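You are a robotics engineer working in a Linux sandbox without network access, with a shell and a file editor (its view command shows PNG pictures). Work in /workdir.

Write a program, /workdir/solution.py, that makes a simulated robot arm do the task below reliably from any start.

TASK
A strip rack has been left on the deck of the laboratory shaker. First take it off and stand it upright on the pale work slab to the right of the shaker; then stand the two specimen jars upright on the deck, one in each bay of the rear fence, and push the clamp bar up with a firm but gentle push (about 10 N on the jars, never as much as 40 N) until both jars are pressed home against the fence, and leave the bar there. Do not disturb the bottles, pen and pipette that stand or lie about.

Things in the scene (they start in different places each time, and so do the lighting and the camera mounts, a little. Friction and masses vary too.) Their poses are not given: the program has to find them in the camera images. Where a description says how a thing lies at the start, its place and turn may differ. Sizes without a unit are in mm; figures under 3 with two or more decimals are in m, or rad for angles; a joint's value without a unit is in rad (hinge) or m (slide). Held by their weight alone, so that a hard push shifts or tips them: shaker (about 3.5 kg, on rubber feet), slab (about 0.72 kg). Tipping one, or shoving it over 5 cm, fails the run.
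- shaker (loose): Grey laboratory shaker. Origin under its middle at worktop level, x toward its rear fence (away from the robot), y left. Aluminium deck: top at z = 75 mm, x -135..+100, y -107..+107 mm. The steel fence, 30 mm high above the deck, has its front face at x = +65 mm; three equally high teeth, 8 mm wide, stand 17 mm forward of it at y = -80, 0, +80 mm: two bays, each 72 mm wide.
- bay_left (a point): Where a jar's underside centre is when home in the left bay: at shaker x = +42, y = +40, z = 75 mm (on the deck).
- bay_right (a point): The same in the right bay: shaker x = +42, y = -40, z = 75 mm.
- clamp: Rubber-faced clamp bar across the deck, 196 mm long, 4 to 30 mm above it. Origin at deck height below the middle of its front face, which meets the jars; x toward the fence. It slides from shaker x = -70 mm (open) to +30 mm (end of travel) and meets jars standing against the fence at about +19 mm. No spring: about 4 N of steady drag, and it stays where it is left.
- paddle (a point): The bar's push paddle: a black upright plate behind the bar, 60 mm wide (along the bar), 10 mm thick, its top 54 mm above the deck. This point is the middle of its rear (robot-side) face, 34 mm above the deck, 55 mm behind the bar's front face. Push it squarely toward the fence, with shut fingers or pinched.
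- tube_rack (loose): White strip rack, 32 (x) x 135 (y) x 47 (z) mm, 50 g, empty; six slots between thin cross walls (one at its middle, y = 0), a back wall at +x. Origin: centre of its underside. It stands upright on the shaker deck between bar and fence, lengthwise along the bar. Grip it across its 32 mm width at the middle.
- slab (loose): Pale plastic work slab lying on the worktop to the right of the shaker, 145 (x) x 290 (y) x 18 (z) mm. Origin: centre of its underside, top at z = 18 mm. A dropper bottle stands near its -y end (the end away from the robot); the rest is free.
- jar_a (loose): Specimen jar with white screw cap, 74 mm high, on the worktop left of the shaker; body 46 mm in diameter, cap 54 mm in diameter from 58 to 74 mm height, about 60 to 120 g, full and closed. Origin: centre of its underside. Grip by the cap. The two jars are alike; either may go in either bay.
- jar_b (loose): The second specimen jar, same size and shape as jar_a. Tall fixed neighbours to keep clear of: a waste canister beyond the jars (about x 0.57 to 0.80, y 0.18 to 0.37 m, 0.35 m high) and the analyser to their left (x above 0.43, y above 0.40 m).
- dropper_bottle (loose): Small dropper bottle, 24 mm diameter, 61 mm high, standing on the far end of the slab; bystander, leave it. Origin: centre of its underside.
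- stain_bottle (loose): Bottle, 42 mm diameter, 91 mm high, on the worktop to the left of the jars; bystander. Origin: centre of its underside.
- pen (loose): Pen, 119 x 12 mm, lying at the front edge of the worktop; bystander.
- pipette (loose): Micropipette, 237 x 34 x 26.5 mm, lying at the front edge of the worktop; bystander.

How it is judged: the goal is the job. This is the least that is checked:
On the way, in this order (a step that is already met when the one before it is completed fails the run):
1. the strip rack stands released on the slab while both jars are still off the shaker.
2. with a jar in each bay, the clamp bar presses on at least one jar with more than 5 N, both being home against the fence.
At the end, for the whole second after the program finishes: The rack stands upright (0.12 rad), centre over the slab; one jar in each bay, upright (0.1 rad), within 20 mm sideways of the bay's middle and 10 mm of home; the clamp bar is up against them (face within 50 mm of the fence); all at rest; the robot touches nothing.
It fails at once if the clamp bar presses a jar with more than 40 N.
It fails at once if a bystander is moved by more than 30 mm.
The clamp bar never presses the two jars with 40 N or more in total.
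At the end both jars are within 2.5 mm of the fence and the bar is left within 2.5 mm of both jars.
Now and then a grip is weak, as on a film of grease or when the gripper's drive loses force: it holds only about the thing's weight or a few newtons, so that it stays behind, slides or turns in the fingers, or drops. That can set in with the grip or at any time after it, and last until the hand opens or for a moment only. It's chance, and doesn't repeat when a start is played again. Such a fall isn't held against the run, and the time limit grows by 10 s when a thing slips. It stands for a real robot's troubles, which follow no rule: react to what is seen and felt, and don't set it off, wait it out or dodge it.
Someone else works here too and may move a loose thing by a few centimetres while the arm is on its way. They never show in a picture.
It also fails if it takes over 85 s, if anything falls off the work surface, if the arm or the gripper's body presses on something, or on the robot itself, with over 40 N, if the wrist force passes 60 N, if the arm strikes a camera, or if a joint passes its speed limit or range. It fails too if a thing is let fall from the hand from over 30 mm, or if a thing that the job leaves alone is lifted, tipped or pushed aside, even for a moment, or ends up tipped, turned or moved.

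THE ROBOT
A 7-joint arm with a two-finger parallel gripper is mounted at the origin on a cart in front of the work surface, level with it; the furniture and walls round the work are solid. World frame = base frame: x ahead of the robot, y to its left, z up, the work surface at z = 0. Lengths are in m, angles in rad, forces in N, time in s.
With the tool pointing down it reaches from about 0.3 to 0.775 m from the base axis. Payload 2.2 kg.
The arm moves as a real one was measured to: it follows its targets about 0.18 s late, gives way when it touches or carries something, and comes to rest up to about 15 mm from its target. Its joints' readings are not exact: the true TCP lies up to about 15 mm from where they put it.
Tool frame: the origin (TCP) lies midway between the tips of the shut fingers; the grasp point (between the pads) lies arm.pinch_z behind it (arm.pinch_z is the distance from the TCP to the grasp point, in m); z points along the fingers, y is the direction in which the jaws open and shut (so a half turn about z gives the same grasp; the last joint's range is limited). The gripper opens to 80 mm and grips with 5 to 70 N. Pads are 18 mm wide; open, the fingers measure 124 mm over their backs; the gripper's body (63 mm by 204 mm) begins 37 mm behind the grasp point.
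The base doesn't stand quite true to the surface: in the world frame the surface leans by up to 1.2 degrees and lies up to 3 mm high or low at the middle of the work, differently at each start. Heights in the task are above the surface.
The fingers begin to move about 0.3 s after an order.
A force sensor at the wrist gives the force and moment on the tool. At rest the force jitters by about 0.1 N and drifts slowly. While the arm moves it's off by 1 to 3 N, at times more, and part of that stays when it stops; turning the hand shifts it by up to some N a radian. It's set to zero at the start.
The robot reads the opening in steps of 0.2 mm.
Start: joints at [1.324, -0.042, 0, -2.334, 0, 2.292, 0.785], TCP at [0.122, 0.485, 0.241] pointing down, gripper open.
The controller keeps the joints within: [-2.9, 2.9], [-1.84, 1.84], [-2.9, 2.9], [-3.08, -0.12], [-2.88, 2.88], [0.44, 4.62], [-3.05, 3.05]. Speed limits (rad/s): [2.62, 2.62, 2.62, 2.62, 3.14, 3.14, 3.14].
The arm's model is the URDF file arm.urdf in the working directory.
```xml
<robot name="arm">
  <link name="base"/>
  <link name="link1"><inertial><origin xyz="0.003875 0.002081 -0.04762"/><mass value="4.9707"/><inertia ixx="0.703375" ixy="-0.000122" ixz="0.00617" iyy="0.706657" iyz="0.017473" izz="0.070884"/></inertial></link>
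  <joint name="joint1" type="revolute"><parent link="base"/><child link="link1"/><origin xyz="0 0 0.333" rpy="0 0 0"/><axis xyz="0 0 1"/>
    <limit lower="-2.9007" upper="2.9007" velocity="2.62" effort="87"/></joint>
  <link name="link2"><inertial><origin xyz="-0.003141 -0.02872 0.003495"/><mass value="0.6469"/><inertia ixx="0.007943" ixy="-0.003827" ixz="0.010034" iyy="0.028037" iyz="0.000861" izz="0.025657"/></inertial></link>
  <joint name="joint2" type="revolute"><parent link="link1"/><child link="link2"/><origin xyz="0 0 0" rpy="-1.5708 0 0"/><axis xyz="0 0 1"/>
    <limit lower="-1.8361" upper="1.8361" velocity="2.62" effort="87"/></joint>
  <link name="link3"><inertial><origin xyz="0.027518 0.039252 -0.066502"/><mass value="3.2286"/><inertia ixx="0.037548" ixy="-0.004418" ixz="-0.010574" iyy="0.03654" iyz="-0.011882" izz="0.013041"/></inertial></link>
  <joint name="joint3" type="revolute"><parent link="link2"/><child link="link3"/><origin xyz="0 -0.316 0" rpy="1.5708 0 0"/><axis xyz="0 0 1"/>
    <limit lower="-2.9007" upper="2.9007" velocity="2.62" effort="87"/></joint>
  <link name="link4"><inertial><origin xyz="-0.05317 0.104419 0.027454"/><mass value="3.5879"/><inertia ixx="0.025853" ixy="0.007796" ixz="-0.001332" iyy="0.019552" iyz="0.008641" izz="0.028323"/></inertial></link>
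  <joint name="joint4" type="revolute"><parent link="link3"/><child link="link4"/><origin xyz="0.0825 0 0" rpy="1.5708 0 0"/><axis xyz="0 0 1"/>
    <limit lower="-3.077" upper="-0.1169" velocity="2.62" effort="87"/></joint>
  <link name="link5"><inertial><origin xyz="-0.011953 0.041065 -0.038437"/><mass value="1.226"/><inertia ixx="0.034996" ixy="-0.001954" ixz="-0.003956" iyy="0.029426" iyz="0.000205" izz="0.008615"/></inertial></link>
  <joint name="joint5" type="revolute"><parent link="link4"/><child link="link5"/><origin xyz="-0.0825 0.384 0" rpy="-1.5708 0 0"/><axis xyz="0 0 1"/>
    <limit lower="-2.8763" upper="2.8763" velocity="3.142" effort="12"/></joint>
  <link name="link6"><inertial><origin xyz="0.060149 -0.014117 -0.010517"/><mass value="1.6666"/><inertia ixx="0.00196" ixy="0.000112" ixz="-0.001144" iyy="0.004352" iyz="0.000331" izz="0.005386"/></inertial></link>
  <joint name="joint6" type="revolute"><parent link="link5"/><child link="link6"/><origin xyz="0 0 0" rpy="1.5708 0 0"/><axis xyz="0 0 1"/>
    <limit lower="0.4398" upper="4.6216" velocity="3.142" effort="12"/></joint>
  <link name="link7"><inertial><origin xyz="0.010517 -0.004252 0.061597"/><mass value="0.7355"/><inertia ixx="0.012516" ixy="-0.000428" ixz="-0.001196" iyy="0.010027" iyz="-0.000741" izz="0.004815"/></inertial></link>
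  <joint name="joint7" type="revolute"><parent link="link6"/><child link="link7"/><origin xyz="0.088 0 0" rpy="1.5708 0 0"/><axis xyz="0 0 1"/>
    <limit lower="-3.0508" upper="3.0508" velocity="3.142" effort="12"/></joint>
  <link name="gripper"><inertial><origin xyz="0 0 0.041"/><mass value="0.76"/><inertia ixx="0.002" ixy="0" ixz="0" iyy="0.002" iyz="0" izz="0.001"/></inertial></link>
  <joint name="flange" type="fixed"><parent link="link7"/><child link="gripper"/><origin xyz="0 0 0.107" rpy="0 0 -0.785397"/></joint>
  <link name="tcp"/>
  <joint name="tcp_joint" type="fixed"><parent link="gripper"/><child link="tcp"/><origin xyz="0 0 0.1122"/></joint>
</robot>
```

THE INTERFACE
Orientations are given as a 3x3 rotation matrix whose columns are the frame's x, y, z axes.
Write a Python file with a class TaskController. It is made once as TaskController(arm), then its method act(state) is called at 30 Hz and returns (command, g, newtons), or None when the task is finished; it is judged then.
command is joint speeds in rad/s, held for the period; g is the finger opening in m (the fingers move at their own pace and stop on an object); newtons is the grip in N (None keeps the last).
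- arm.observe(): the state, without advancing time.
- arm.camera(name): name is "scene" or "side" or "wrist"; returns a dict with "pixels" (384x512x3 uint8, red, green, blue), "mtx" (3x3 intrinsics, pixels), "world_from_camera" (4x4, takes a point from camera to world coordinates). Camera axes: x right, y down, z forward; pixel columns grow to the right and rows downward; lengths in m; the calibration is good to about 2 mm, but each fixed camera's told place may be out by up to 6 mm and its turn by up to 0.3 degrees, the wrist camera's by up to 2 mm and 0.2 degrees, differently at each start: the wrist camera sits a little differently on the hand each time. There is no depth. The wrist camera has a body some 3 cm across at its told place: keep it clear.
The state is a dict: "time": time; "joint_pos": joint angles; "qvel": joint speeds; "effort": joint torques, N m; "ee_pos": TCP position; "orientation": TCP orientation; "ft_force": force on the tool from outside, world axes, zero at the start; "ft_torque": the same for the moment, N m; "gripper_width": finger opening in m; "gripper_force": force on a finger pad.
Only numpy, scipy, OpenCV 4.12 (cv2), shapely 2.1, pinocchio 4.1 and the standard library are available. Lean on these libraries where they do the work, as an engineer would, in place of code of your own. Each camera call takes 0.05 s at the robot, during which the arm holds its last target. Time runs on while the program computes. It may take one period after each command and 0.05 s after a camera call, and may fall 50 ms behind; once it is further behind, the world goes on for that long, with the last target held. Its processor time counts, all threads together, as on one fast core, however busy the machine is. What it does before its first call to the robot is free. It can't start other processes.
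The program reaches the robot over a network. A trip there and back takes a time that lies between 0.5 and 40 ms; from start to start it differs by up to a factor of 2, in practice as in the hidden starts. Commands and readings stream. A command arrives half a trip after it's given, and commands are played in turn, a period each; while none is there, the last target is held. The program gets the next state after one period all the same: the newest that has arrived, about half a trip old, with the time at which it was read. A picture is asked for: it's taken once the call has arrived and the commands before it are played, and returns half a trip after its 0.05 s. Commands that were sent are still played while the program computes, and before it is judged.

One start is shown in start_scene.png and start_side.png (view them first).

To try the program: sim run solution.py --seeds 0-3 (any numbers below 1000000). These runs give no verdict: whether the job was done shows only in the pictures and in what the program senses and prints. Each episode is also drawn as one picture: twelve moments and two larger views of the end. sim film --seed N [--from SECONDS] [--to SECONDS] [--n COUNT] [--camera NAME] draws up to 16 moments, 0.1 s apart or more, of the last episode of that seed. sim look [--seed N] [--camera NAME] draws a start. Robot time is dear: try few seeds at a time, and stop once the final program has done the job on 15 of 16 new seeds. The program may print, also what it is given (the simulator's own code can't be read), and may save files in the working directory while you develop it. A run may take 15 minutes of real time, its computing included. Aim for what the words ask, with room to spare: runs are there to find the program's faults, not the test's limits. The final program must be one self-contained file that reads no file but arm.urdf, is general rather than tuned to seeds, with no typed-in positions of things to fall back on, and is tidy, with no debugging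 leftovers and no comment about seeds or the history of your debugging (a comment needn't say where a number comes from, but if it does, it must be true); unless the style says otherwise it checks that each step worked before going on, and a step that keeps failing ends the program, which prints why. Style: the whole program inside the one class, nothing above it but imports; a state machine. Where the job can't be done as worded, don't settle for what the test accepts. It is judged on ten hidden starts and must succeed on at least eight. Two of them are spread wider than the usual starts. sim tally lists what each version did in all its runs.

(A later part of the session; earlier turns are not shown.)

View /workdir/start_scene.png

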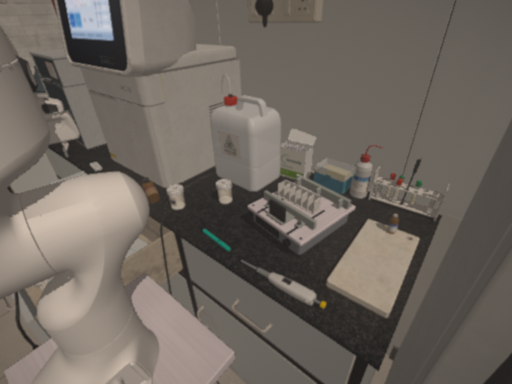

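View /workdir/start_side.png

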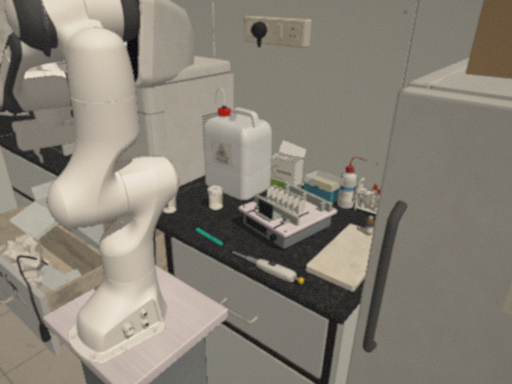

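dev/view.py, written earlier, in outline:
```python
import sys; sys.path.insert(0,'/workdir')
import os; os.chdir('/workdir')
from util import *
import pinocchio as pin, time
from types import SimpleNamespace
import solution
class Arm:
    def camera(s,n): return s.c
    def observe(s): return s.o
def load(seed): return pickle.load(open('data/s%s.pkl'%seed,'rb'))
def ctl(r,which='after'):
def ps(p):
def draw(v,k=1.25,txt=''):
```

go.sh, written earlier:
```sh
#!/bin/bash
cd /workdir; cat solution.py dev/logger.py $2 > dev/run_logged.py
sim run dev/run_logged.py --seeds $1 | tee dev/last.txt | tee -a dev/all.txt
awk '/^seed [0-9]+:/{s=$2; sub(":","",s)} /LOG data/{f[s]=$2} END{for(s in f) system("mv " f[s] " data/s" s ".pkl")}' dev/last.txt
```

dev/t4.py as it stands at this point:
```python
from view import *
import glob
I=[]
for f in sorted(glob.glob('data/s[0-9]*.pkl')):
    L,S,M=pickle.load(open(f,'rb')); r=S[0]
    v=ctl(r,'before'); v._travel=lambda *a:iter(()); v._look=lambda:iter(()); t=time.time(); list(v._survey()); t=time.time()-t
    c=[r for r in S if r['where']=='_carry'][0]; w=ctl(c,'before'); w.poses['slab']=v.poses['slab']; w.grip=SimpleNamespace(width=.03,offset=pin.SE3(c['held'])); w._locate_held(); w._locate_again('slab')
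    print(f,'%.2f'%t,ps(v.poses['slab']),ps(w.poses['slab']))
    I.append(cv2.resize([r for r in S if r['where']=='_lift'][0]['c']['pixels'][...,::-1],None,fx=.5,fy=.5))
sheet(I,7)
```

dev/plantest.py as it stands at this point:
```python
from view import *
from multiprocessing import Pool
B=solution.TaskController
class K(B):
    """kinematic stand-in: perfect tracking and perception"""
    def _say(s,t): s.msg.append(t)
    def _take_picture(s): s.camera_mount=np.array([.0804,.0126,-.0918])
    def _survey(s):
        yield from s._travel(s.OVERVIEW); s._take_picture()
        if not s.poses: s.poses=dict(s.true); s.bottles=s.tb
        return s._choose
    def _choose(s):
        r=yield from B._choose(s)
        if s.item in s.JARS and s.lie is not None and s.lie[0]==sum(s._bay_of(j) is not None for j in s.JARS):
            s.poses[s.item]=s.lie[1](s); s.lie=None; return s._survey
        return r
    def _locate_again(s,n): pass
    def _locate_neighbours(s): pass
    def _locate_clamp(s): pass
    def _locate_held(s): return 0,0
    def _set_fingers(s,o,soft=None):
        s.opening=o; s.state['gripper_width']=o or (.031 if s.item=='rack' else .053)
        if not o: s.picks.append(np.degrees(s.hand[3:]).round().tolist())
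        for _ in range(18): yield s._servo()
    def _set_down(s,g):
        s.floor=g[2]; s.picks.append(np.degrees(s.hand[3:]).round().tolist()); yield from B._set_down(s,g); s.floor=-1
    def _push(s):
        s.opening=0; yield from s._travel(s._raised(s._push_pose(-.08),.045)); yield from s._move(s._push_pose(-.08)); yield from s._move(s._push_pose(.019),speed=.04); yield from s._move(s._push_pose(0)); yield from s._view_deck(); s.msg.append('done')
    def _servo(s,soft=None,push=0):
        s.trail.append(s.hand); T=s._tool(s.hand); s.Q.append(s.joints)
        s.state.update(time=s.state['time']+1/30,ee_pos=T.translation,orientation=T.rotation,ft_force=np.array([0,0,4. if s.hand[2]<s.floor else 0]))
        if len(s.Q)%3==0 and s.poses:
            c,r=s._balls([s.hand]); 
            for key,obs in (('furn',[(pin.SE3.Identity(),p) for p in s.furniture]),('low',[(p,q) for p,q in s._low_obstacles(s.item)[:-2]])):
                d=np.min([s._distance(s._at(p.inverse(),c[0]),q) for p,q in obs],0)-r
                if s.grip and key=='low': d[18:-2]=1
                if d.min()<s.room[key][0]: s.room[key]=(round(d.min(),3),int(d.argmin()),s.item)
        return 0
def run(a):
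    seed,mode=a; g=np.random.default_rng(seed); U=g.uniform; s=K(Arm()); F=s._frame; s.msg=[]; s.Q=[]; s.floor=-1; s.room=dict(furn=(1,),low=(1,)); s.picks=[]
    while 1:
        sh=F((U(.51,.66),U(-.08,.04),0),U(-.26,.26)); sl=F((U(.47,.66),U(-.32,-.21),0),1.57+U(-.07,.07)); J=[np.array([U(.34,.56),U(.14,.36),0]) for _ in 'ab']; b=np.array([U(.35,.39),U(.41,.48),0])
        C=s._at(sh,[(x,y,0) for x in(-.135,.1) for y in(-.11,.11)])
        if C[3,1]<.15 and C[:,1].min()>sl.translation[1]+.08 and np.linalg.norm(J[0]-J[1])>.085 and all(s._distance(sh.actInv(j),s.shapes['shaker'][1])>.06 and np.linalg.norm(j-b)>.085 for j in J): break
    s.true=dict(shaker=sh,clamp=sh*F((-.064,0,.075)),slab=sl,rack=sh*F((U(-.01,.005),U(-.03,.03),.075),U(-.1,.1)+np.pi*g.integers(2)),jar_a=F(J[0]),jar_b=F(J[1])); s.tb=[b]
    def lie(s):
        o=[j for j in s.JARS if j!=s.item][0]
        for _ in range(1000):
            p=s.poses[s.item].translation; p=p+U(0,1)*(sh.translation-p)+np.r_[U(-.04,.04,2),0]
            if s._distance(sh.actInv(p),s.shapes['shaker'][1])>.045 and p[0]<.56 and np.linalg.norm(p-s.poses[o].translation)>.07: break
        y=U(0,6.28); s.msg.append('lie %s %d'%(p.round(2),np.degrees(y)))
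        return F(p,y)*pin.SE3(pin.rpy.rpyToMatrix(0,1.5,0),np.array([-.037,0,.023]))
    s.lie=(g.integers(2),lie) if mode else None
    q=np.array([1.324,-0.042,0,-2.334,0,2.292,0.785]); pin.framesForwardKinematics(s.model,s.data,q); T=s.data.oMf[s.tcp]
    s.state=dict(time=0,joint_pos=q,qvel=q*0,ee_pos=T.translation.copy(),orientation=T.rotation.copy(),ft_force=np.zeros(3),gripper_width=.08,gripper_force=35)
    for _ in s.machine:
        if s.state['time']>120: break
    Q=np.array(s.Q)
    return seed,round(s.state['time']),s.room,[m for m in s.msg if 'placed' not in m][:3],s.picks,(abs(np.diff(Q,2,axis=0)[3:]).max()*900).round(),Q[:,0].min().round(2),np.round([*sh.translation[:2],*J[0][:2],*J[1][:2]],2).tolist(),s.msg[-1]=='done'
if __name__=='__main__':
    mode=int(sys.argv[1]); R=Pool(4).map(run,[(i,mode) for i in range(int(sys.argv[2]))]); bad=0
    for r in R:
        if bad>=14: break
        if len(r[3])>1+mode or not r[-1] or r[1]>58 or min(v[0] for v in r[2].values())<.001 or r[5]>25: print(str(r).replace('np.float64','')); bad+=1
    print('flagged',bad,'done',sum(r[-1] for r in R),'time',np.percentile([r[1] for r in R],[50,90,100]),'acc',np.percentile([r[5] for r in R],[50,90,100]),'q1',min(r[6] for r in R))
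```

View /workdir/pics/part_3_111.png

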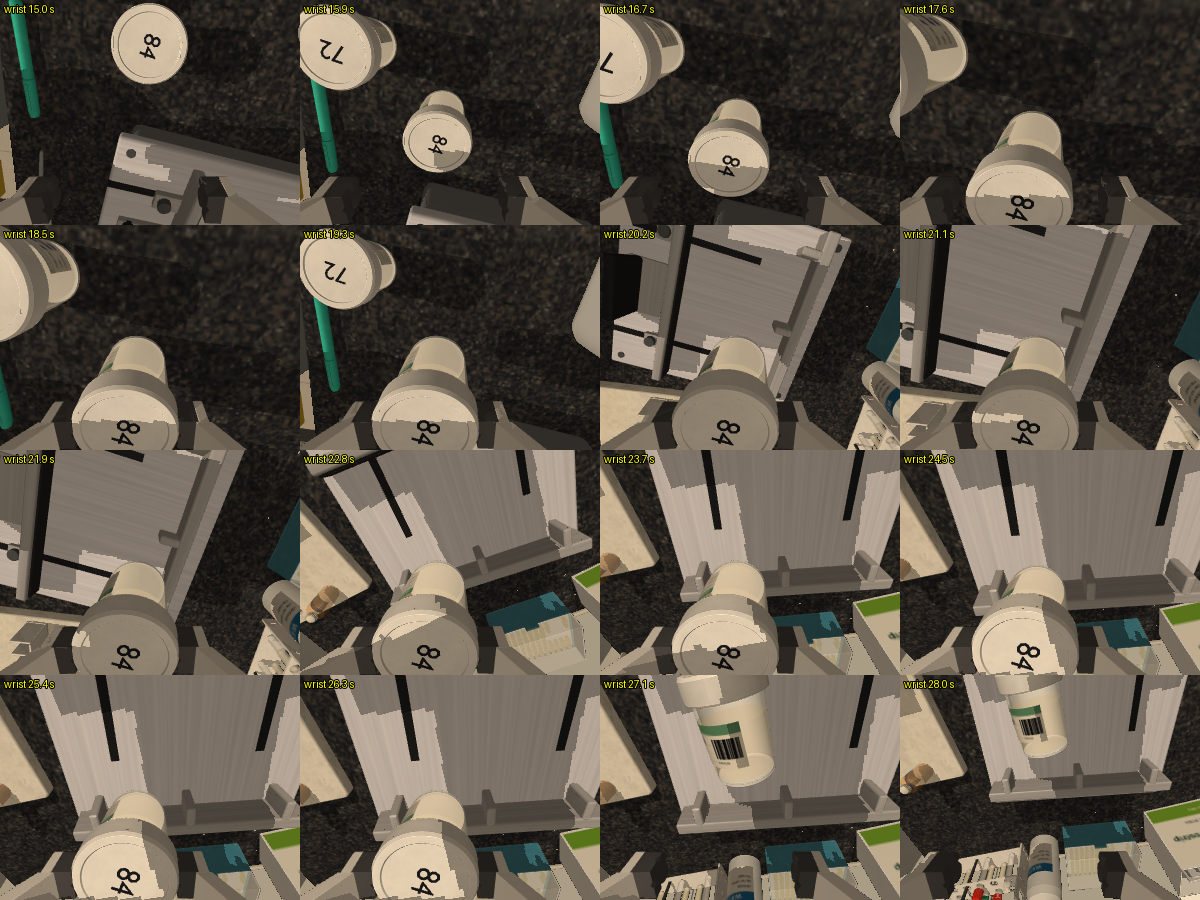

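```bash
cd /workdir/dev && ./go.sh 111 && OMP_NUM_THREADS=1 python3 view.py 111 "range(0,12)"
```

View /workdir/pics/o.png

```text
seed 111: ran (53.51 s, 3.85 s of it while the program computed)
  peaks (forces smoothed over 0.04 s; joint_speed as a share of its limit): {'wrist_N': 25.57, 'joint_speed': 0.73}
  printed:
     13.8 s  rack placed
     27.8 s  place failed: jar_b is not to be seen (match 0.44)
     32.2 s  approach failed: jar_b is not to be seen (match 0.42)
     36.4 s  approach failed: jar_b is not to be seen (match 0.43)
     38.4 s  survey failed: jar_b is not to be seen (match 0.49)
     42.0 s  approach failed: jar_b is not to be seen (match 0.38)
     44.2 s  survey failed: jar_b is not to be seen (match 0.45)
     47.8 s  approach failed: jar_b is not to be seen (match 0.40)
     51.9 s  approach failed: jar_b is not to be seen (match 0.43)
     52.2 s  giving up: approach keeps failing, for the reasons above
    LOG data/r20042440.pkl
seed 111 drawn, picture: /workdir/pics/film_88_111.png
1 run
0 2.6 _survey None w=80.1 [439.2   0.4 548.9] [-180.    -0.1 -179.9]
     shaker [0.81] [577.5 -48.5  16.1] [-0.6 -1.1 -7.4]
     clamp [0.76 0.74] [519.5 -38.7  90.1] [-0.6 -1.1 -7.4]
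     slab [0.94] [ 499.8 -298.5   18.7] [-0.3  0.7 91.1]
     rack [0.68 0.4 ] [574.  -36.3  88.3] [-0.7 -1.1 -6.3]
     jar_a [0.73 0.88 0.72] [396.5 203.3   2.4] [ 0.  -0.3 -0. ]
     jar_b [0.73 0.72] [472.2 146.4   4.5] [-0.1 -0.2  0. ]
1 4.6 _approach rack w=52.0 [573.4 -35.7 196. ] [-180.    -0.    83.8]
     shaker [0.89 0.89 0.9 ] [581.1 -53.   10.6] [-0.8 -1.2 -6.2]
     rack [0.91 0.91 0.78] [576.1 -40.1  83.5] [-0.9 -1.1 -5.8]
2 7.8 _lift rack w=30.5 [574.8 -39.4 124.1] [180.   -0.   84.2]
     rack [0.93] [576.1 -38.3 102.7] [-1.3 -1.1 -5.8]
3 10.2 _carry rack w=30.5 [ 469.9 -301.1   98.5] [179.9   0.   91.1]
     slab [0.97 0.97 0.97 0.97 0.93] [ 500.1 -302.3   11.6] [-0.3  0.8 92.7]
     rack [0.95] [ 470.8 -299.9   76.7] [-1.5 -1.2  1.1]
4 13.8 _place rack w=50.4 [ 468.7 -304.7  133.2] [180.    0.   92.8]
     slab [0.97 0.97 0.97 0.97] [ 498.9 -304.     9.9] [-0.4  1.3 92.6]
     rack [0.96 0.96 0.96 0.7  0.64 0.96] [ 469.4 -305.6   27.6] [-1.9 -1.1  2.9]
5 15.9 _approach jar_b w=80.1 [471.5 146.9 122.7] [180.   -0.  100.1]
     jar_a [0.86] [396.3 204.2   3.6] [0.  0.2 0. ]
     jar_b [0.89 0.89 0.89 0.89] [474.3 148.4   6. ] [-0.5 -0.7  0. ]
6 19.0 _lift jar_b w=52.1 [471.9 148.7  80.4] [180.  -0. 100.]
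     jar_b [0.9] [472.6 148.2  24.2] [-1.5 -0.7  0.1]
7 21.5 _carry jar_b w=52.1 [608.9 -95.  181.8] [-179.9   -0.   100. ]
     shaker [0.97 0.97 0.97 0.96] [579.8 -54.5   8.7] [-0.8 -1.  -6.2]
     jar_b [0.68 0.68 0.3  0.82] [607.  -81.5 120.4] [11.7  1.7  0.1]
8 27.9 _place jar_b w=72.1 [609.9 -98.  227.8] [-180.    11.9  170. ]
     shaker [0.74 0.74 0.74 0.55] [581.2 -54.1   9.2] [-1.8 -1.3 -6.4]
     jar_b [0.2  0.44 0.43 0.43 0.4  0.42] [612.2 -95.6 104.5] [-1.3  0.3 69.8]
9 29.9 _survey jar_b w=80.1 [438.9  -0.6 549.5] [-179.7    0.1 -179.9]
     shaker [0.81] [577.5 -48.6  16.1] [-0.6 -1.1 -7.3]
     clamp [0.76 0.74] [519.6 -38.7  90.1] [-0.6 -1.1 -7.3]
     slab [0.91] [ 499.8 -298.5   18.5] [-0.3  0.7 91.1]
     rack [0.71 0.64 0.68] [ 469.3 -296.1   39.2] [-0.8 -0.4  1.5]
     jar_a [0.87] [396.5 203.5   1.6] [ 0.  -0.3 -0. ]
     jar_b [0.42 0.43 0.   0.   0.   0.28 0.   0.   0.   0.5  0.   0.   0.   0.28] [485.3 -71.  115.2] [85.3 -1.1 -4.8]
10 32.2 _approach jar_b w=80.1 [ 479.8 -130.5  175.4] [179.9 -42.5  85.3]
     jar_b [0.4  0.4  0.4  0.4  0.42 0.38] [485.3 -71.  115.2] [85.3 -1.1 -4.8]
11 34.3 _survey jar_b w=80.1 [438.5  -0.3 549.7] [179.8  -0.  179.9]
     shaker [0.81] [577.4 -48.7  16.2] [-0.6 -1.1 -7.4]
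     clamp [0.76 0.74] [519.4 -38.8  90.1] [-0.6 -1.1 -7.4]
     slab [0.91] [ 499.7 -298.5   18.7] [-0.3  0.7 91.1]
     rack [0.71 0.66 0.62 0.54] [ 469.2 -296.    39.6] [-0.7 -0.4  1.4]
     jar_a [0.87] [396.4 203.4   1.9] [ 0.  -0.3 -0. ]
     jar_b [0.41 0.43 0.   0.   0.   0.41 0.   0.   0.   0.5  0.   0.   0.   0.   0.24] [485.5 -71.5 114.2] [85.3 -1.1 -4.8]
```

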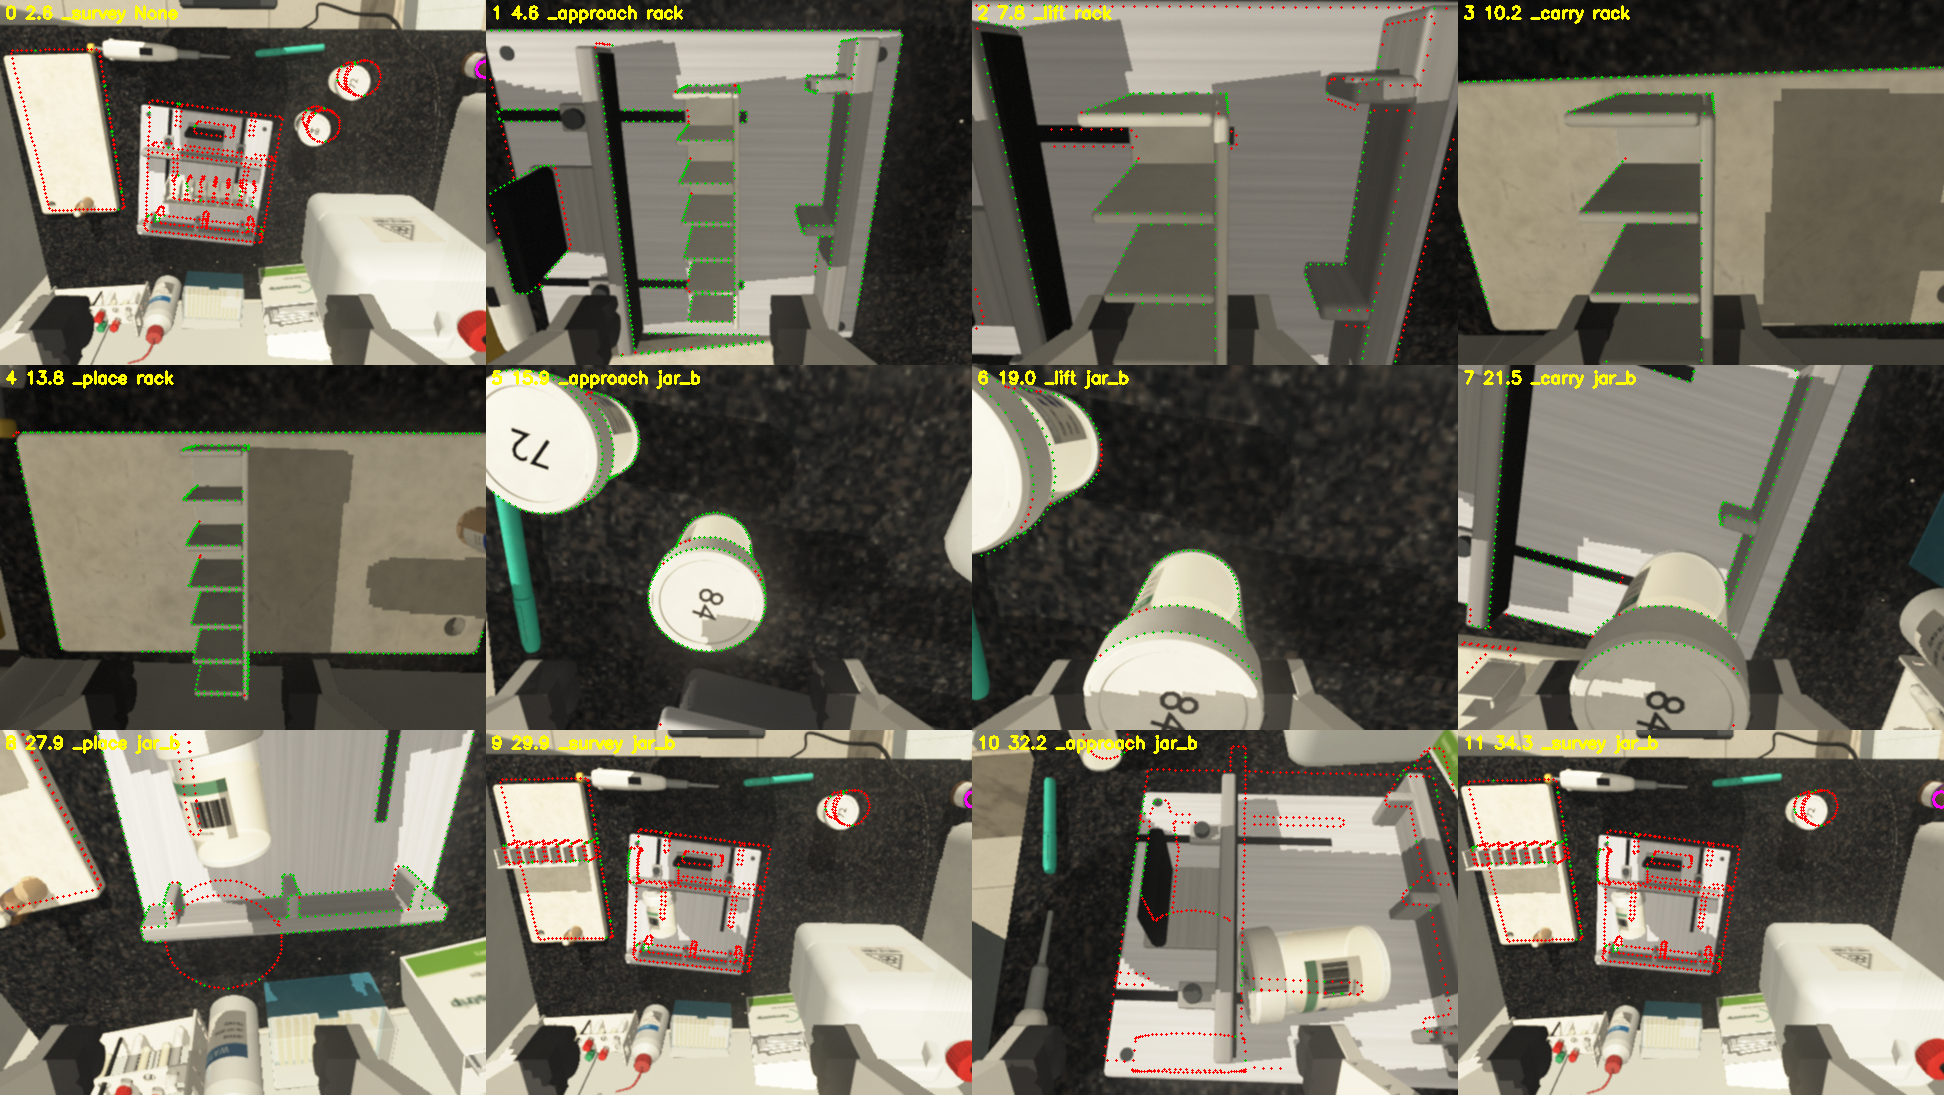

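```bash
cd /workdir/dev && export OMP_NUM_THREADS=1 && cat > t8.py <<'EOF'
from view import *
import glob
for f in sorted(glob.glob('data/s[0-9]*.pkl')):
    L,S,M=pickle.load(open(f,'rb'))
    for i,r in enumerate(S):
        if r['where'] in('_lift','_carry') and r['held'] is not None:
            v=ctl(r,'before'); h=v.view.hand; b=pin.SE3(r['held']); n=r['item']; out=[]
            for sl in (0,.007,.014):
                for tu in (0,-.25,.25):
                    sc,p=v._refine(n,h*v._frame((0,0,sl),pitch=tu)*b,v.SLACK_HELD); a=h.actInv(p)
                    N=len(v._visible_edges(n,p)[0])
                    out.append((round(sc,2),N,round(sc*N),round(1000*(a.translation[2]-b.translation[2]),1),round((a.rotation-b.rotation)[0,2],3)))
            print(f[5:-4],i,r['where'],n,str((out[0],max(out[1:]),max(out[1:],key=lambda o:o[2]))).replace('np.float64',''))
EOF
python3 t8.py | sed 's/[(]\(-\?[0-9.]*\)[)]/\1/g'
```

```text
s1 2 _lift rack ((0.72, 238, 171, -0.5, 0.112), (0.8, 124, 99, -3.7, 0.001), (0.8, 124, 99, -3.7, 0.001))
s1 3 _carry rack ((0.92, 123, 114, -1.7, -0.002), (0.92, 123, 114, -1.5, -0.003), (0.61, 249, 152, -4.2, -0.289))
s1 6 _lift jar_a ((0.87, 90, 78, -3.6, 0.026), (0.85, 90, 77, -1.1, 0.018), (0.85, 90, 77, -1.1, 0.018))
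s1 7 _carry jar_a ((0.78, 57, 45, -0.3, 0.008), (0.76, 53, 40, 3.1, 0.0), (0.76, 53, 40, 3.1, 0.0))
s1 10 _lift jar_b ((0.89, 89, 79, -3.2, 0.033), (0.87, 90, 78, -0.6, 0.025), (0.87, 90, 78, -0.6, 0.025))
s1 11 _carry jar_b ((0.81, 54, 44, -0.2, 0.006), (0.76, 55, 42, 2.3, -0.001), (0.73, 58, 43, 6.0, -0.006))
s10 2 _lift rack ((0.85, 131, 112, 0.3, 0.001), (0.85, 131, 112, 0.4, 0.001), (0.85, 131, 112, 0.4, 0.001))
s10 3 _carry rack ((0.85, 131, 111, 0.3, 0.001), (0.85, 131, 111, 0.5, 0.001), (0.85, 131, 111, 0.4, 0.001))
s10 6 _lift jar_a ((0.87, 89, 77, -2.7, 0.013), (0.6, 94, 56, 7.8, 0.058), (0.5, 113, 57, 17.6, 0.036))
s10 9 _lift jar_a ((0.9, 90, 81, -2.2, 0.028), (0.89, 90, 80, 0.1, 0.02), (0.89, 90, 80, 0.1, 0.02))
s10 10 _carry jar_a ((0.8, 49, 39, -0.3, 0.002), (0.79, 50, 40, 3.0, -0.005), (0.79, 50, 40, 3.0, -0.005))
s10 13 _lift jar_b ((0.87, 88, 77, -2.4, 0.036), (0.85, 90, 76, 1.4, 0.025), (0.85, 90, 76, 1.4, 0.025))
s10 14 _carry jar_b ((0.78, 53, 41, -1.2, 0.005), (0.82, 54, 44, 2.3, -0.003), (0.82, 54, 44, 2.3, -0.003))
s11 2 _lift rack ((0.7, 212, 149, 0.6, 0.014), (0.7, 215, 151, 0.9, 0.012), (0.64, 253, 162, 11.6, 0.003))
s11 3 _carry rack ((0.66, 238, 156, 0.0, 0.013), (0.65, 238, 154, 0.3, 0.013), (0.61, 284, 173, 11.5, -0.264))
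s11 6 _lift jar_a ((0.74, 89, 66, 2.1, 0.011), (0.73, 91, 66, 4.9, 0.001), (0.73, 91, 66, 4.9, 0.001))
s11 7 _carry jar_a ((0.82, 55, 45, -0.8, -0.001), (0.78, 55, 43, 1.6, -0.008), (0.78, 55, 43, 1.6, -0.008))
s11 10 _lift jar_b ((0.76, 89, 67, 2.8, 0.002), (0.73, 91, 67, 5.8, -0.008), (0.73, 91, 67, 5.8, -0.008))
s11 11 _carry jar_b ((0.85, 50, 43, -0.6, -0.003), (0.82, 51, 42, 2.1, -0.01), (0.56, 81, 46, 15.1, -0.261))
s111 2 _lift rack ((0.93, 126, 117, 0.8, 0.007), (0.93, 128, 119, 1.1, 0.006), (0.93, 128, 119, 1.1, 0.006))
s111 3 _carry rack ((0.95, 126, 120, 0.4, 0.003), (0.95, 128, 122, 0.7, 0.002), (0.95, 128, 122, 0.7, 0.002))
s111 6 _lift jar_b ((0.9, 89, 80, -0.9, 0.017), (0.85, 88, 75, 2.0, 0.007), (0.85, 88, 75, 2.0, 0.007))
s111 7 _carry jar_b ((0.68, 51, 35, -3.8, -0.016), (0.85, 57, 48, 7.5, -0.237), (0.84, 60, 51, 9.8, -0.244))
s12 4 _lift rack ((0.95, 136, 129, 0.8, 0.004), (0.95, 136, 130, 0.9, 0.004), (0.95, 136, 130, 0.9, 0.004))
s12 5 _carry rack ((0.95, 131, 125, 0.0, 0.001), (0.95, 131, 125, 0.2, 0.001), (0.95, 131, 125, 0.1, 0.001))
s12 8 _lift jar_b ((0.85, 89, 75, -0.4, 0.001), (0.81, 94, 77, 2.9, -0.012), (0.81, 94, 77, 2.9, -0.012))
s12 9 _carry jar_b ((0.78, 46, 36, -0.1, -0.002), (0.79, 50, 39, 2.3, -0.009), (0.79, 50, 39, 2.3, -0.009))
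s12 12 _lift jar_a ((0.84, 89, 75, -0.3, 0.007), (0.82, 93, 76, 2.8, -0.005), (0.82, 93, 76, 2.8, -0.005))
s12 13 _carry jar_a ((0.91, 45, 41, -0.7, -0.002), (0.86, 48, 41, 1.8, -0.011), (0.81, 53, 43, 7.1, -0.239))
s13 6 _lift rack ((0.91, 130, 118, 1.0, -0.001), (0.91, 130, 118, 1.1, -0.001), (0.91, 130, 118, 1.1, -0.001))
s13 7 _carry rack ((0.85, 130, 110, 0.5, -0.01), (0.85, 130, 110, 0.6, -0.008), (0.85, 130, 110, 0.6, -0.009))
s13 11 _lift jar_b ((0.72, 91, 65, 1.2, 0.012), (0.7, 91, 64, 4.6, 0.002), (0.7, 91, 64, 4.6, 0.002))
s13 12 _carry jar_b ((0.68, 57, 39, -0.1, -0.003), (0.64, 56, 36, 3.7, -0.01), (0.64, 56, 36, 3.7, -0.01))
s13 16 _lift jar_a ((0.74, 87, 64, -3.2, 0.013), (0.5, 89, 44, 3.6, 0.028), (0.5, 88, 44, -0.0, 0.161))
s13 17 _carry jar_a ((0.8, 50, 40, 0.6, 0.007), (0.81, 50, 41, 3.3, -0.002), (0.81, 50, 41, 3.3, -0.002))
s14 2 _lift rack ((0.83, 131, 109, 0.7, 0.007), (0.84, 133, 111, 1.0, 0.007), (0.84, 133, 111, 1.0, 0.007))
s14 3 _carry rack ((0.95, 128, 122, 0.2, -0.001), (0.95, 130, 124, 0.4, -0.001), (0.95, 130, 124, 0.4, -0.001))
s14 6 _lift jar_b ((0.76, 88, 67, 1.5, 0.016), (0.53, 80, 42, 7.5, 0.26), (0.46, 116, 53, 19.9, 0.052))
s14 7 _carry jar_b ((0.83, 52, 43, -0.3, -0.001), (0.85, 43, 37, 11.1, 0.25), (0.83, 53, 44, 2.2, -0.009))
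s14 10 _lift jar_a ((0.81, 93, 75, -0.4, 0.024), (0.78, 94, 73, 2.2, 0.005), (0.78, 94, 73, 2.2, 0.005))
s14 11 _carry jar_a ((0.87, 54, 47, 0.7, 0.002), (0.85, 55, 47, 2.6, -0.006), (0.59, 83, 49, 7.0, -0.205))
s15 2 _lift rack ((0.95, 209, 198, 0.0, 0.006), (0.94, 210, 198, 0.3, 0.006), (0.94, 210, 198, 0.2, 0.006))
s15 3 _carry rack ((0.96, 206, 197, 0.3, 0.0), (0.96, 208, 199, 0.7, -0.001), (0.96, 208, 199, 0.7, -0.001))
s15 6 _lift jar_a ((0.9, 88, 79, -2.6, 0.048), (0.88, 89, 78, 0.4, 0.04), (0.88, 89, 78, 0.4, 0.04))
s15 7 _carry jar_a ((0.86, 45, 39, -0.0, 0.0), (0.83, 46, 38, 2.7, -0.005), (0.7, 62, 44, 9.2, -0.242))
s15 10 _lift jar_b ((0.9, 87, 78, -3.5, 0.071), (0.83, 90, 75, 0.8, 0.057), (0.83, 90, 75, 0.8, 0.057))
s15 11 _carry jar_b ((0.87, 53, 46, -0.1, -0.002), (0.87, 54, 47, 1.9, -0.009), (0.87, 54, 47, 1.9, -0.009))
s16 2 _lift rack ((0.85, 128, 109, 0.7, 0.003), (0.85, 133, 113, 0.9, 0.004), (0.85, 133, 113, 0.9, 0.004))
s16 3 _carry rack ((0.94, 125, 118, -0.0, 0.0), (0.94, 130, 122, 0.2, 0.0), (0.94, 130, 122, 0.2, 0.0))
s16 6 _lift jar_b ((0.89, 88, 78, -0.9, 0.014), (0.85, 90, 77, 2.4, 0.003), (0.85, 90, 77, 2.4, 0.003))
s16 7 _carry jar_b ((0.87, 50, 43, 0.0, -0.003), (0.87, 51, 44, 2.7, -0.009), (0.87, 51, 44, 2.7, -0.009))
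s16 10 _lift jar_a ((0.88, 89, 79, -0.4, 0.024), (0.84, 90, 75, 2.8, 0.014), (0.84, 90, 75, 2.8, 0.014))
s16 11 _carry jar_a ((0.83, 55, 45, -0.5, -0.001), (0.81, 54, 44, 2.3, -0.008), (0.81, 54, 44, 2.3, -0.008))
s2 2 _lift rack ((0.72, 191, 138, -4.0, -0.003), (0.89, 137, 121, -4.0, -0.007), (0.67, 227, 152, 10.9, -0.235))
s2 3 _carry rack ((0.92, 136, 125, -1.7, 0.01), (0.92, 136, 125, -1.6, 0.01), (0.92, 136, 125, -1.6, 0.01))
s2 6 _lift jar_b ((0.86, 88, 75, -0.5, 0.014), (0.83, 89, 74, 2.5, 0.003), (0.83, 89, 74, 2.5, 0.003))
s2 7 _carry jar_b ((0.76, 51, 39, -0.4, -0.0), (0.75, 53, 40, 2.8, -0.006), (0.75, 53, 40, 2.8, -0.006))
s2 10 _lift jar_a ((0.74, 89, 66, 0.1, 0.008), (0.71, 90, 64, 3.3, -0.002), (0.71, 90, 64, 3.3, -0.002))
s2 11 _carry jar_a ((0.8, 51, 41, -0.5, -0.006), (0.8, 60, 48, 4.2, -0.243), (0.8, 60, 48, 4.2, -0.243))
s20 2 _lift rack ((0.61, 247, 150, 5.7, -0.06), (0.67, 228, 152, 1.5, -0.008), (0.67, 228, 152, 1.5, -0.008))
s20 3 _carry rack ((0.79, 218, 173, -4.2, 0.063), (0.79, 211, 167, -4.2, 0.063), (0.79, 211, 167, -4.2, 0.063))
s20 7 _lift jar_a ((0.81, 93, 75, -1.9, 0.028), (0.8, 94, 75, -0.3, 0.016), (0.8, 94, 75, -0.3, 0.016))
s20 8 _carry jar_a ((0.78, 64, 50, -0.3, -0.001), (0.8, 64, 52, 0.9, -0.009), (0.8, 64, 52, 0.9, -0.009))
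s20 12 _lift jar_b ((0.82, 90, 74, -0.3, 0.039), (0.47, 94, 44, 7.8, 0.054), (0.4, 128, 52, 16.7, -0.265))
s20 13 _carry jar_b ((0.75, 55, 41, -0.4, -0.004), (0.61, 43, 26, 9.5, 0.251), (0.52, 72, 38, 13.1, -0.241))
s21 2 _lift rack ((0.95, 134, 127, 1.2, 0.006), (0.95, 134, 127, 1.3, 0.006), (0.95, 134, 127, 1.3, 0.006))
s21 3 _carry rack ((0.95, 130, 123, 0.1, -0.002), (0.95, 130, 123, 0.3, -0.002), (0.95, 130, 123, 0.2, -0.002))
s21 6 _lift jar_b ((0.87, 86, 75, -1.8, 0.016), (0.84, 89, 75, 1.2, 0.007), (0.84, 89, 75, 1.2, 0.007))
s21 11 _lift jar_b ((0.72, 91, 66, 3.6, 0.003), (0.72, 91, 66, 3.7, 0.003), (0.68, 113, 77, 5.8, 0.034))
s21 12 _carry jar_b ((0.76, 122, 93, 4.2, 0.032), (0.76, 122, 92, 4.4, 0.031), (0.76, 122, 92, 4.4, 0.031))
s21 15 _lift jar_a ((0.9, 88, 79, -0.9, 0.018), (0.86, 87, 75, 2.1, 0.008), (0.86, 87, 75, 2.1, 0.008))
s21 16 _carry jar_a ((0.88, 51, 45, -0.2, 0.0), (0.87, 50, 44, 2.3, -0.007), (0.87, 50, 44, 2.3, -0.007))
s22 2 _lift rack ((0.91, 133, 121, 0.8, 0.004), (0.91, 133, 121, 0.9, 0.004), (0.91, 133, 121, 0.9, 0.004))
s22 3 _carry rack ((0.95, 132, 125, 0.3, -0.004), (0.95, 132, 125, 0.4, -0.004), (0.95, 132, 125, 0.4, -0.004))
s22 6 _lift jar_b ((0.9, 89, 80, -1.1, 0.012), (0.89, 88, 78, 1.4, 0.004), (0.89, 88, 78, 1.4, 0.004))
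s22 9 _lift jar_b ((0.82, 55, 45, -0.3, -0.005), (0.83, 55, 46, -0.1, -0.009), (0.68, 86, 59, 23.6, 0.093))
s22 10 _carry jar_b ((0.72, 85, 61, 10.6, 0.008), (0.73, 86, 63, 10.8, 0.006), (0.68, 143, 98, 33.6, 0.102))
s22 13 _lift jar_a ((0.87, 88, 76, -1.7, 0.017), (0.86, 87, 74, 1.2, 0.008), (0.86, 87, 74, 1.2, 0.008))
s22 14 _carry jar_a ((0.83, 51, 43, -0.3, -0.0), (0.81, 50, 41, 2.7, -0.007), (0.81, 50, 41, 2.7, -0.007))
s23 2 _lift rack ((0.64, 245, 158, 2.1, 0.016), (0.65, 246, 160, 2.3, 0.017), (0.6, 278, 166, 10.9, -0.266))
s23 7 _lift rack ((0.66, 269, 179, 5.2, 0.065), (0.6, 237, 142, -1.8, 0.23), (0.59, 299, 177, 8.1, -0.201))
s23 8 _carry rack ((0.74, 263, 194, -0.3, 0.023), (0.66, 350, 231, 22.0, -0.215), (0.66, 350, 231, 22.0, -0.215))
s23 12 _lift jar_b ((0.88, 87, 77, -0.8, 0.012), (0.84, 89, 75, 2.1, 0.002), (0.84, 89, 75, 2.1, 0.002))
s23 13 _carry jar_b ((0.83, 51, 42, -0.3, -0.004), (0.79, 51, 40, 2.3, -0.011), (0.79, 51, 40, 2.3, -0.011))
s23 16 _lift jar_a ((0.85, 88, 75, 0.0, 0.043), (0.82, 89, 73, 3.3, 0.032), (0.82, 89, 73, 3.3, 0.032))
s23 17 _carry jar_a ((0.83, 53, 44, -0.7, -0.001), (0.82, 52, 43, 2.2, -0.007), (0.82, 52, 43, 2.2, -0.007))
s24 2 _lift rack ((0.93, 209, 194, 0.3, 0.005), (0.93, 208, 193, 0.8, 0.004), (0.93, 208, 193, 0.5, 0.005))
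s24 3 _carry rack ((0.96, 204, 195, 0.2, 0.0), (0.96, 206, 197, 0.5, -0.001), (0.96, 206, 197, 0.5, -0.001))
s24 7 _lift jar_b ((0.86, 91, 78, -1.1, 0.014), (0.82, 93, 76, 2.0, 0.004), (0.82, 93, 76, 2.0, 0.004))
s24 10 _lift jar_a ((0.77, 48, 37, -1.1, 0.021), (0.74, 49, 36, 3.1, 0.011), (0.74, 49, 36, 3.1, 0.011))
s24 11 _carry jar_a ((0.83, 51, 42, -0.6, 0.011), (0.82, 52, 42, 1.9, 0.003), (0.82, 52, 42, 1.9, 0.003))
s24 14 _lift jar_b ((0.81, 88, 71, -1.7, 0.061), (0.75, 90, 67, 4.2, 0.043), (0.75, 90, 67, 4.2, 0.043))
s24 15 _carry jar_b ((0.8, 53, 42, 0.0, 0.006), (0.79, 54, 43, 2.5, -0.001), (0.79, 54, 43, 2.5, -0.001))
s3 2 _lift rack ((0.62, 234, 146, -3.7, -0.012), (0.6, 230, 138, -3.5, -0.012), (0.6, 230, 138, -3.5, -0.012))
s3 3 _carry rack ((0.56, 232, 129, -1.5, 0.02), (0.57, 234, 134, -1.0, 0.019), (0.51, 273, 138, 15.4, -0.238))
s3 6 _lift jar_a ((0.79, 90, 71, -0.3, 0.01), (0.78, 90, 71, 3.0, -0.001), (0.78, 90, 71, 3.0, -0.001))
s3 7 _carry jar_a ((0.75, 53, 40, -0.7, 0.002), (0.71, 53, 38, 2.6, -0.009), (0.71, 53, 38, 2.6, -0.009))
s3 11 _lift jar_b ((0.69, 88, 61, -2.1, 0.059), (0.61, 89, 54, 3.5, 0.042), (0.61, 89, 54, 3.5, 0.042))
s3 12 _carry jar_b ((0.69, 54, 37, 1.6, 0.014), (0.74, 54, 40, 4.8, 0.008), (0.74, 54, 40, 4.8, 0.008))
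s38 2 _lift rack ((0.89, 143, 128, 0.8, 0.002), (0.91, 143, 130, 1.0, 0.002), (0.67, 235, 158, -1.8, -0.294))
s38 3 _carry rack ((0.95, 142, 134, 0.0, 0.002), (0.95, 143, 135, 0.1, 0.002), (0.95, 143, 135, 0.1, 0.002))
s38 7 _lift jar_b ((0.86, 87, 75, -0.1, 0.024), (0.82, 89, 73, 3.2, 0.012), (0.82, 89, 73, 3.2, 0.012))
s38 8 _carry jar_b ((0.82, 51, 42, -0.3, -0.003), (0.79, 53, 42, 2.5, -0.011), (0.74, 58, 43, 5.8, -0.012))
s38 11 _lift jar_a ((0.82, 82, 68, 0.3, 0.014), (0.79, 82, 65, 4.6, 0.007), (0.79, 82, 65, 4.6, 0.007))
s38 12 _carry jar_a ((0.87, 44, 38, -0.6, -0.002), (0.84, 46, 39, 2.6, -0.006), (0.74, 54, 40, 14.7, -0.246))
s4 2 _lift rack ((0.92, 134, 123, -3.9, 0.002), (0.92, 134, 123, -3.8, 0.002), (0.92, 134, 123, -3.8, 0.002))
s4 5 _lift rack ((0.7, 201, 140, -3.5, 0.003), (0.9, 141, 127, -3.7, 0.001), (0.68, 230, 157, -5.2, -0.292))
s4 6 _carry rack ((0.93, 123, 115, -1.6, 0.004), (0.93, 123, 115, -1.4, 0.004), (0.62, 255, 159, 17.6, 0.235))
s4 9 _lift jar_a ((0.88, 89, 78, -1.6, 0.032), (0.85, 89, 76, 1.5, 0.022), (0.85, 89, 76, 1.5, 0.022))
s4 10 _carry jar_a ((0.81, 55, 45, -0.4, -0.001), (0.79, 53, 42, 2.1, -0.01), (0.79, 53, 42, 2.1, -0.01))
s4 14 _lift jar_b ((0.9, 88, 80, -2.3, 0.028), (0.65, 81, 53, 7.2, 0.256), (0.62, 94, 59, 7.0, 0.068))
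s4 15 _carry jar_b ((0.88, 53, 47, -1.0, 0.002), (0.86, 51, 44, 1.7, -0.004), (0.79, 58, 46, 4.6, -0.233))
s40 2 _lift rack ((0.89, 123, 110, 0.2, 0.005), (0.89, 123, 110, 0.4, 0.004), (0.89, 123, 110, 0.4, 0.004))
s40 3 _carry rack ((0.94, 123, 116, 0.6, -0.001), (0.94, 123, 116, 0.9, -0.002), (0.94, 123, 116, 0.8, -0.001))
s40 6 _lift jar_b ((0.85, 89, 75, -2.3, 0.032), (0.82, 89, 73, 0.4, 0.024), (0.82, 89, 73, 0.4, 0.024))
s40 7 _carry jar_b ((0.85, 56, 48, 0.4, 0.006), (0.83, 53, 44, 3.2, -0.002), (0.83, 53, 44, 3.2, -0.002))
s40 10 _lift jar_a ((0.91, 90, 82, -3.4, 0.024), (0.88, 89, 78, -0.9, 0.016), (0.88, 89, 78, -0.9, 0.016))
s40 11 _carry jar_a ((0.83, 55, 46, 0.2, 0.001), (0.81, 54, 44, 2.4, -0.006), (0.81, 54, 44, 2.4, -0.006))
s5 2 _lift rack ((0.94, 123, 115, -0.5, 0.005), (0.94, 125, 117, -0.2, 0.005), (0.94, 125, 117, -0.2, 0.005))
s5 3 _carry rack ((0.95, 123, 117, 0.8, -0.002), (0.95, 124, 118, 0.9, -0.002), (0.95, 124, 118, 0.9, -0.002))
s5 6 _lift jar_a ((0.9, 88, 79, -0.6, 0.011), (0.88, 89, 78, 2.6, 0.001), (0.88, 89, 78, 2.6, 0.001))
s5 7 _carry jar_a ((0.88, 53, 47, -0.3, -0.0), (0.86, 54, 47, 2.2, -0.008), (0.86, 54, 47, 2.2, -0.008))
s5 10 _lift jar_b ((0.82, 102, 84, 1.8, 0.009), (0.79, 107, 85, 2.6, -0.001), (0.79, 107, 85, 2.6, -0.001))
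s5 11 _carry jar_b ((0.43, 60, 26, -4.3, -0.003), (0.52, 75, 39, 2.2, -0.002), (0.49, 98, 48, 17.2, 0.228))
s52 2 _lift rack ((0.92, 123, 113, 0.4, -0.001), (0.9, 123, 111, 0.5, -0.001), (0.67, 302, 204, 17.2, -0.015))
s52 3 _carry rack ((0.74, 123, 91, 0.6, -0.013), (0.59, 143, 84, 13.6, -0.011), (0.59, 143, 84, 13.6, -0.011))
s52 7 _lift jar_a ((0.88, 89, 78, -0.1, 0.023), (0.84, 90, 75, 3.1, 0.012), (0.84, 90, 75, 3.1, 0.012))
s52 8 _carry jar_a ((0.83, 54, 45, -0.5, -0.003), (0.81, 53, 43, 2.2, -0.011), (0.81, 53, 43, 2.2, -0.011))
s52 11 _lift jar_b ((0.9, 87, 78, -1.7, 0.037), (0.86, 88, 76, 1.2, 0.028), (0.86, 88, 76, 1.2, 0.028))
s52 12 _carry jar_b ((0.89, 53, 47, 0.4, 0.003), (0.86, 54, 47, 3.3, -0.007), (0.86, 54, 47, 3.3, -0.007))
s6 2 _lift rack ((0.87, 131, 114, 0.1, 0.003), (0.86, 133, 115, 0.2, 0.003), (0.86, 133, 115, 0.2, 0.003))
s6 3 _carry rack ((0.94, 132, 124, 0.4, 0.001), (0.94, 132, 124, 0.5, 0.001), (0.94, 132, 124, 0.4, 0.001))
s6 6 _lift jar_a ((0.86, 90, 77, 0.2, 0.018), (0.83, 89, 74, 3.6, 0.007), (0.83, 89, 74, 3.6, 0.007))
s6 7 _carry jar_a ((0.83, 52, 43, -0.2, -0.004), (0.82, 51, 42, 2.6, -0.013), (0.82, 51, 42, 2.6, -0.013))
s6 10 _lift jar_b ((0.89, 89, 79, 0.1, 0.042), (0.87, 91, 79, 3.7, 0.029), (0.87, 91, 79, 3.7, 0.029))
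s6 11 _carry jar_b ((0.84, 54, 45, -0.1, -0.002), (0.84, 54, 46, 2.8, -0.009), (0.84, 54, 46, 2.8, -0.009))
s7 2 _lift rack ((0.78, 198, 154, -0.1, -0.03), (0.78, 200, 155, 0.3, -0.031), (0.78, 199, 155, 0.1, -0.031))
s7 3 _carry rack ((0.8, 202, 163, 1.0, 0.005), (0.81, 203, 164, 1.2, 0.007), (0.81, 203, 164, 1.2, 0.007))
s7 6 _lift jar_b ((0.92, 89, 82, -2.0, 0.005), (0.89, 90, 80, 0.6, -0.004), (0.89, 90, 80, 0.6, -0.004))
s7 7 _carry jar_b ((0.89, 52, 46, -0.4, 0.004), (0.89, 53, 47, 1.9, -0.004), (0.89, 53, 47, 1.9, -0.004))
s7 11 _lift jar_a ((0.83, 91, 75, -2.9, 0.006), (0.51, 91, 47, 7.5, 0.059), (0.51, 91, 47, 7.5, 0.059))
s7 12 _carry jar_a ((0.81, 47, 38, 0.3, 0.005), (0.78, 48, 38, 2.9, -0.002), (0.78, 48, 38, 2.9, -0.002))
s8 2 _lift rack ((0.84, 137, 115, -0.3, -0.003), (0.81, 137, 111, -0.2, -0.003), (0.55, 225, 124, -0.8, 0.244))
s8 3 _carry rack ((0.94, 124, 116, 0.2, 0.002), (0.94, 124, 116, 0.4, 0.002), (0.94, 124, 116, 0.3, 0.002))
s8 9 _lift jar_b ((0.89, 89, 79, -2.1, 0.036), (0.85, 89, 76, 1.1, 0.027), (0.85, 89, 76, 1.1, 0.027))
s8 10 _carry jar_b ((0.79, 52, 41, 0.4, 0.003), (0.82, 52, 43, 3.8, -0.002), (0.82, 52, 43, 3.8, -0.002))
s8 14 _lift jar_a ((0.9, 88, 79, -2.1, 0.039), (0.87, 89, 77, 1.3, 0.028), (0.87, 89, 77, 1.3, 0.028))
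s8 15 _carry jar_a ((0.82, 53, 44, -0.1, -0.002), (0.85, 54, 46, 2.2, -0.009), (0.85, 54, 46, 2.2, -0.009))
s9 2 _lift rack ((0.88, 134, 117, 0.9, -0.008), (0.88, 133, 117, 1.1, -0.004), (0.88, 133, 117, 1.0, -0.006))
s9 3 _carry rack ((0.9, 131, 118, 0.4, 0.001), (0.91, 131, 119, 0.5, 0.004), (0.91, 131, 119, 0.5, 0.004))
s9 6 _lift jar_b ((0.86, 86, 74, 0.7, 0.015), (0.82, 89, 73, 4.5, 0.004), (0.82, 89, 73, 4.5, 0.004))
s9 7 _carry jar_b ((0.88, 49, 43, -0.9, -0.003), (0.86, 51, 44, 2.2, -0.011), (0.86, 51, 44, 2.2, -0.011))
s9 10 _lift jar_a ((0.82, 90, 74, 2.2, 0.024), (0.81, 91, 74, 5.4, 0.014), (0.79, 97, 77, 9.9, 0.001))
s9 11 _carry jar_a ((0.83, 50, 42, 1.2, -0.007), (0.86, 57, 49, 8.1, -0.239), (0.86, 57, 49, 8.1, -0.239))
```

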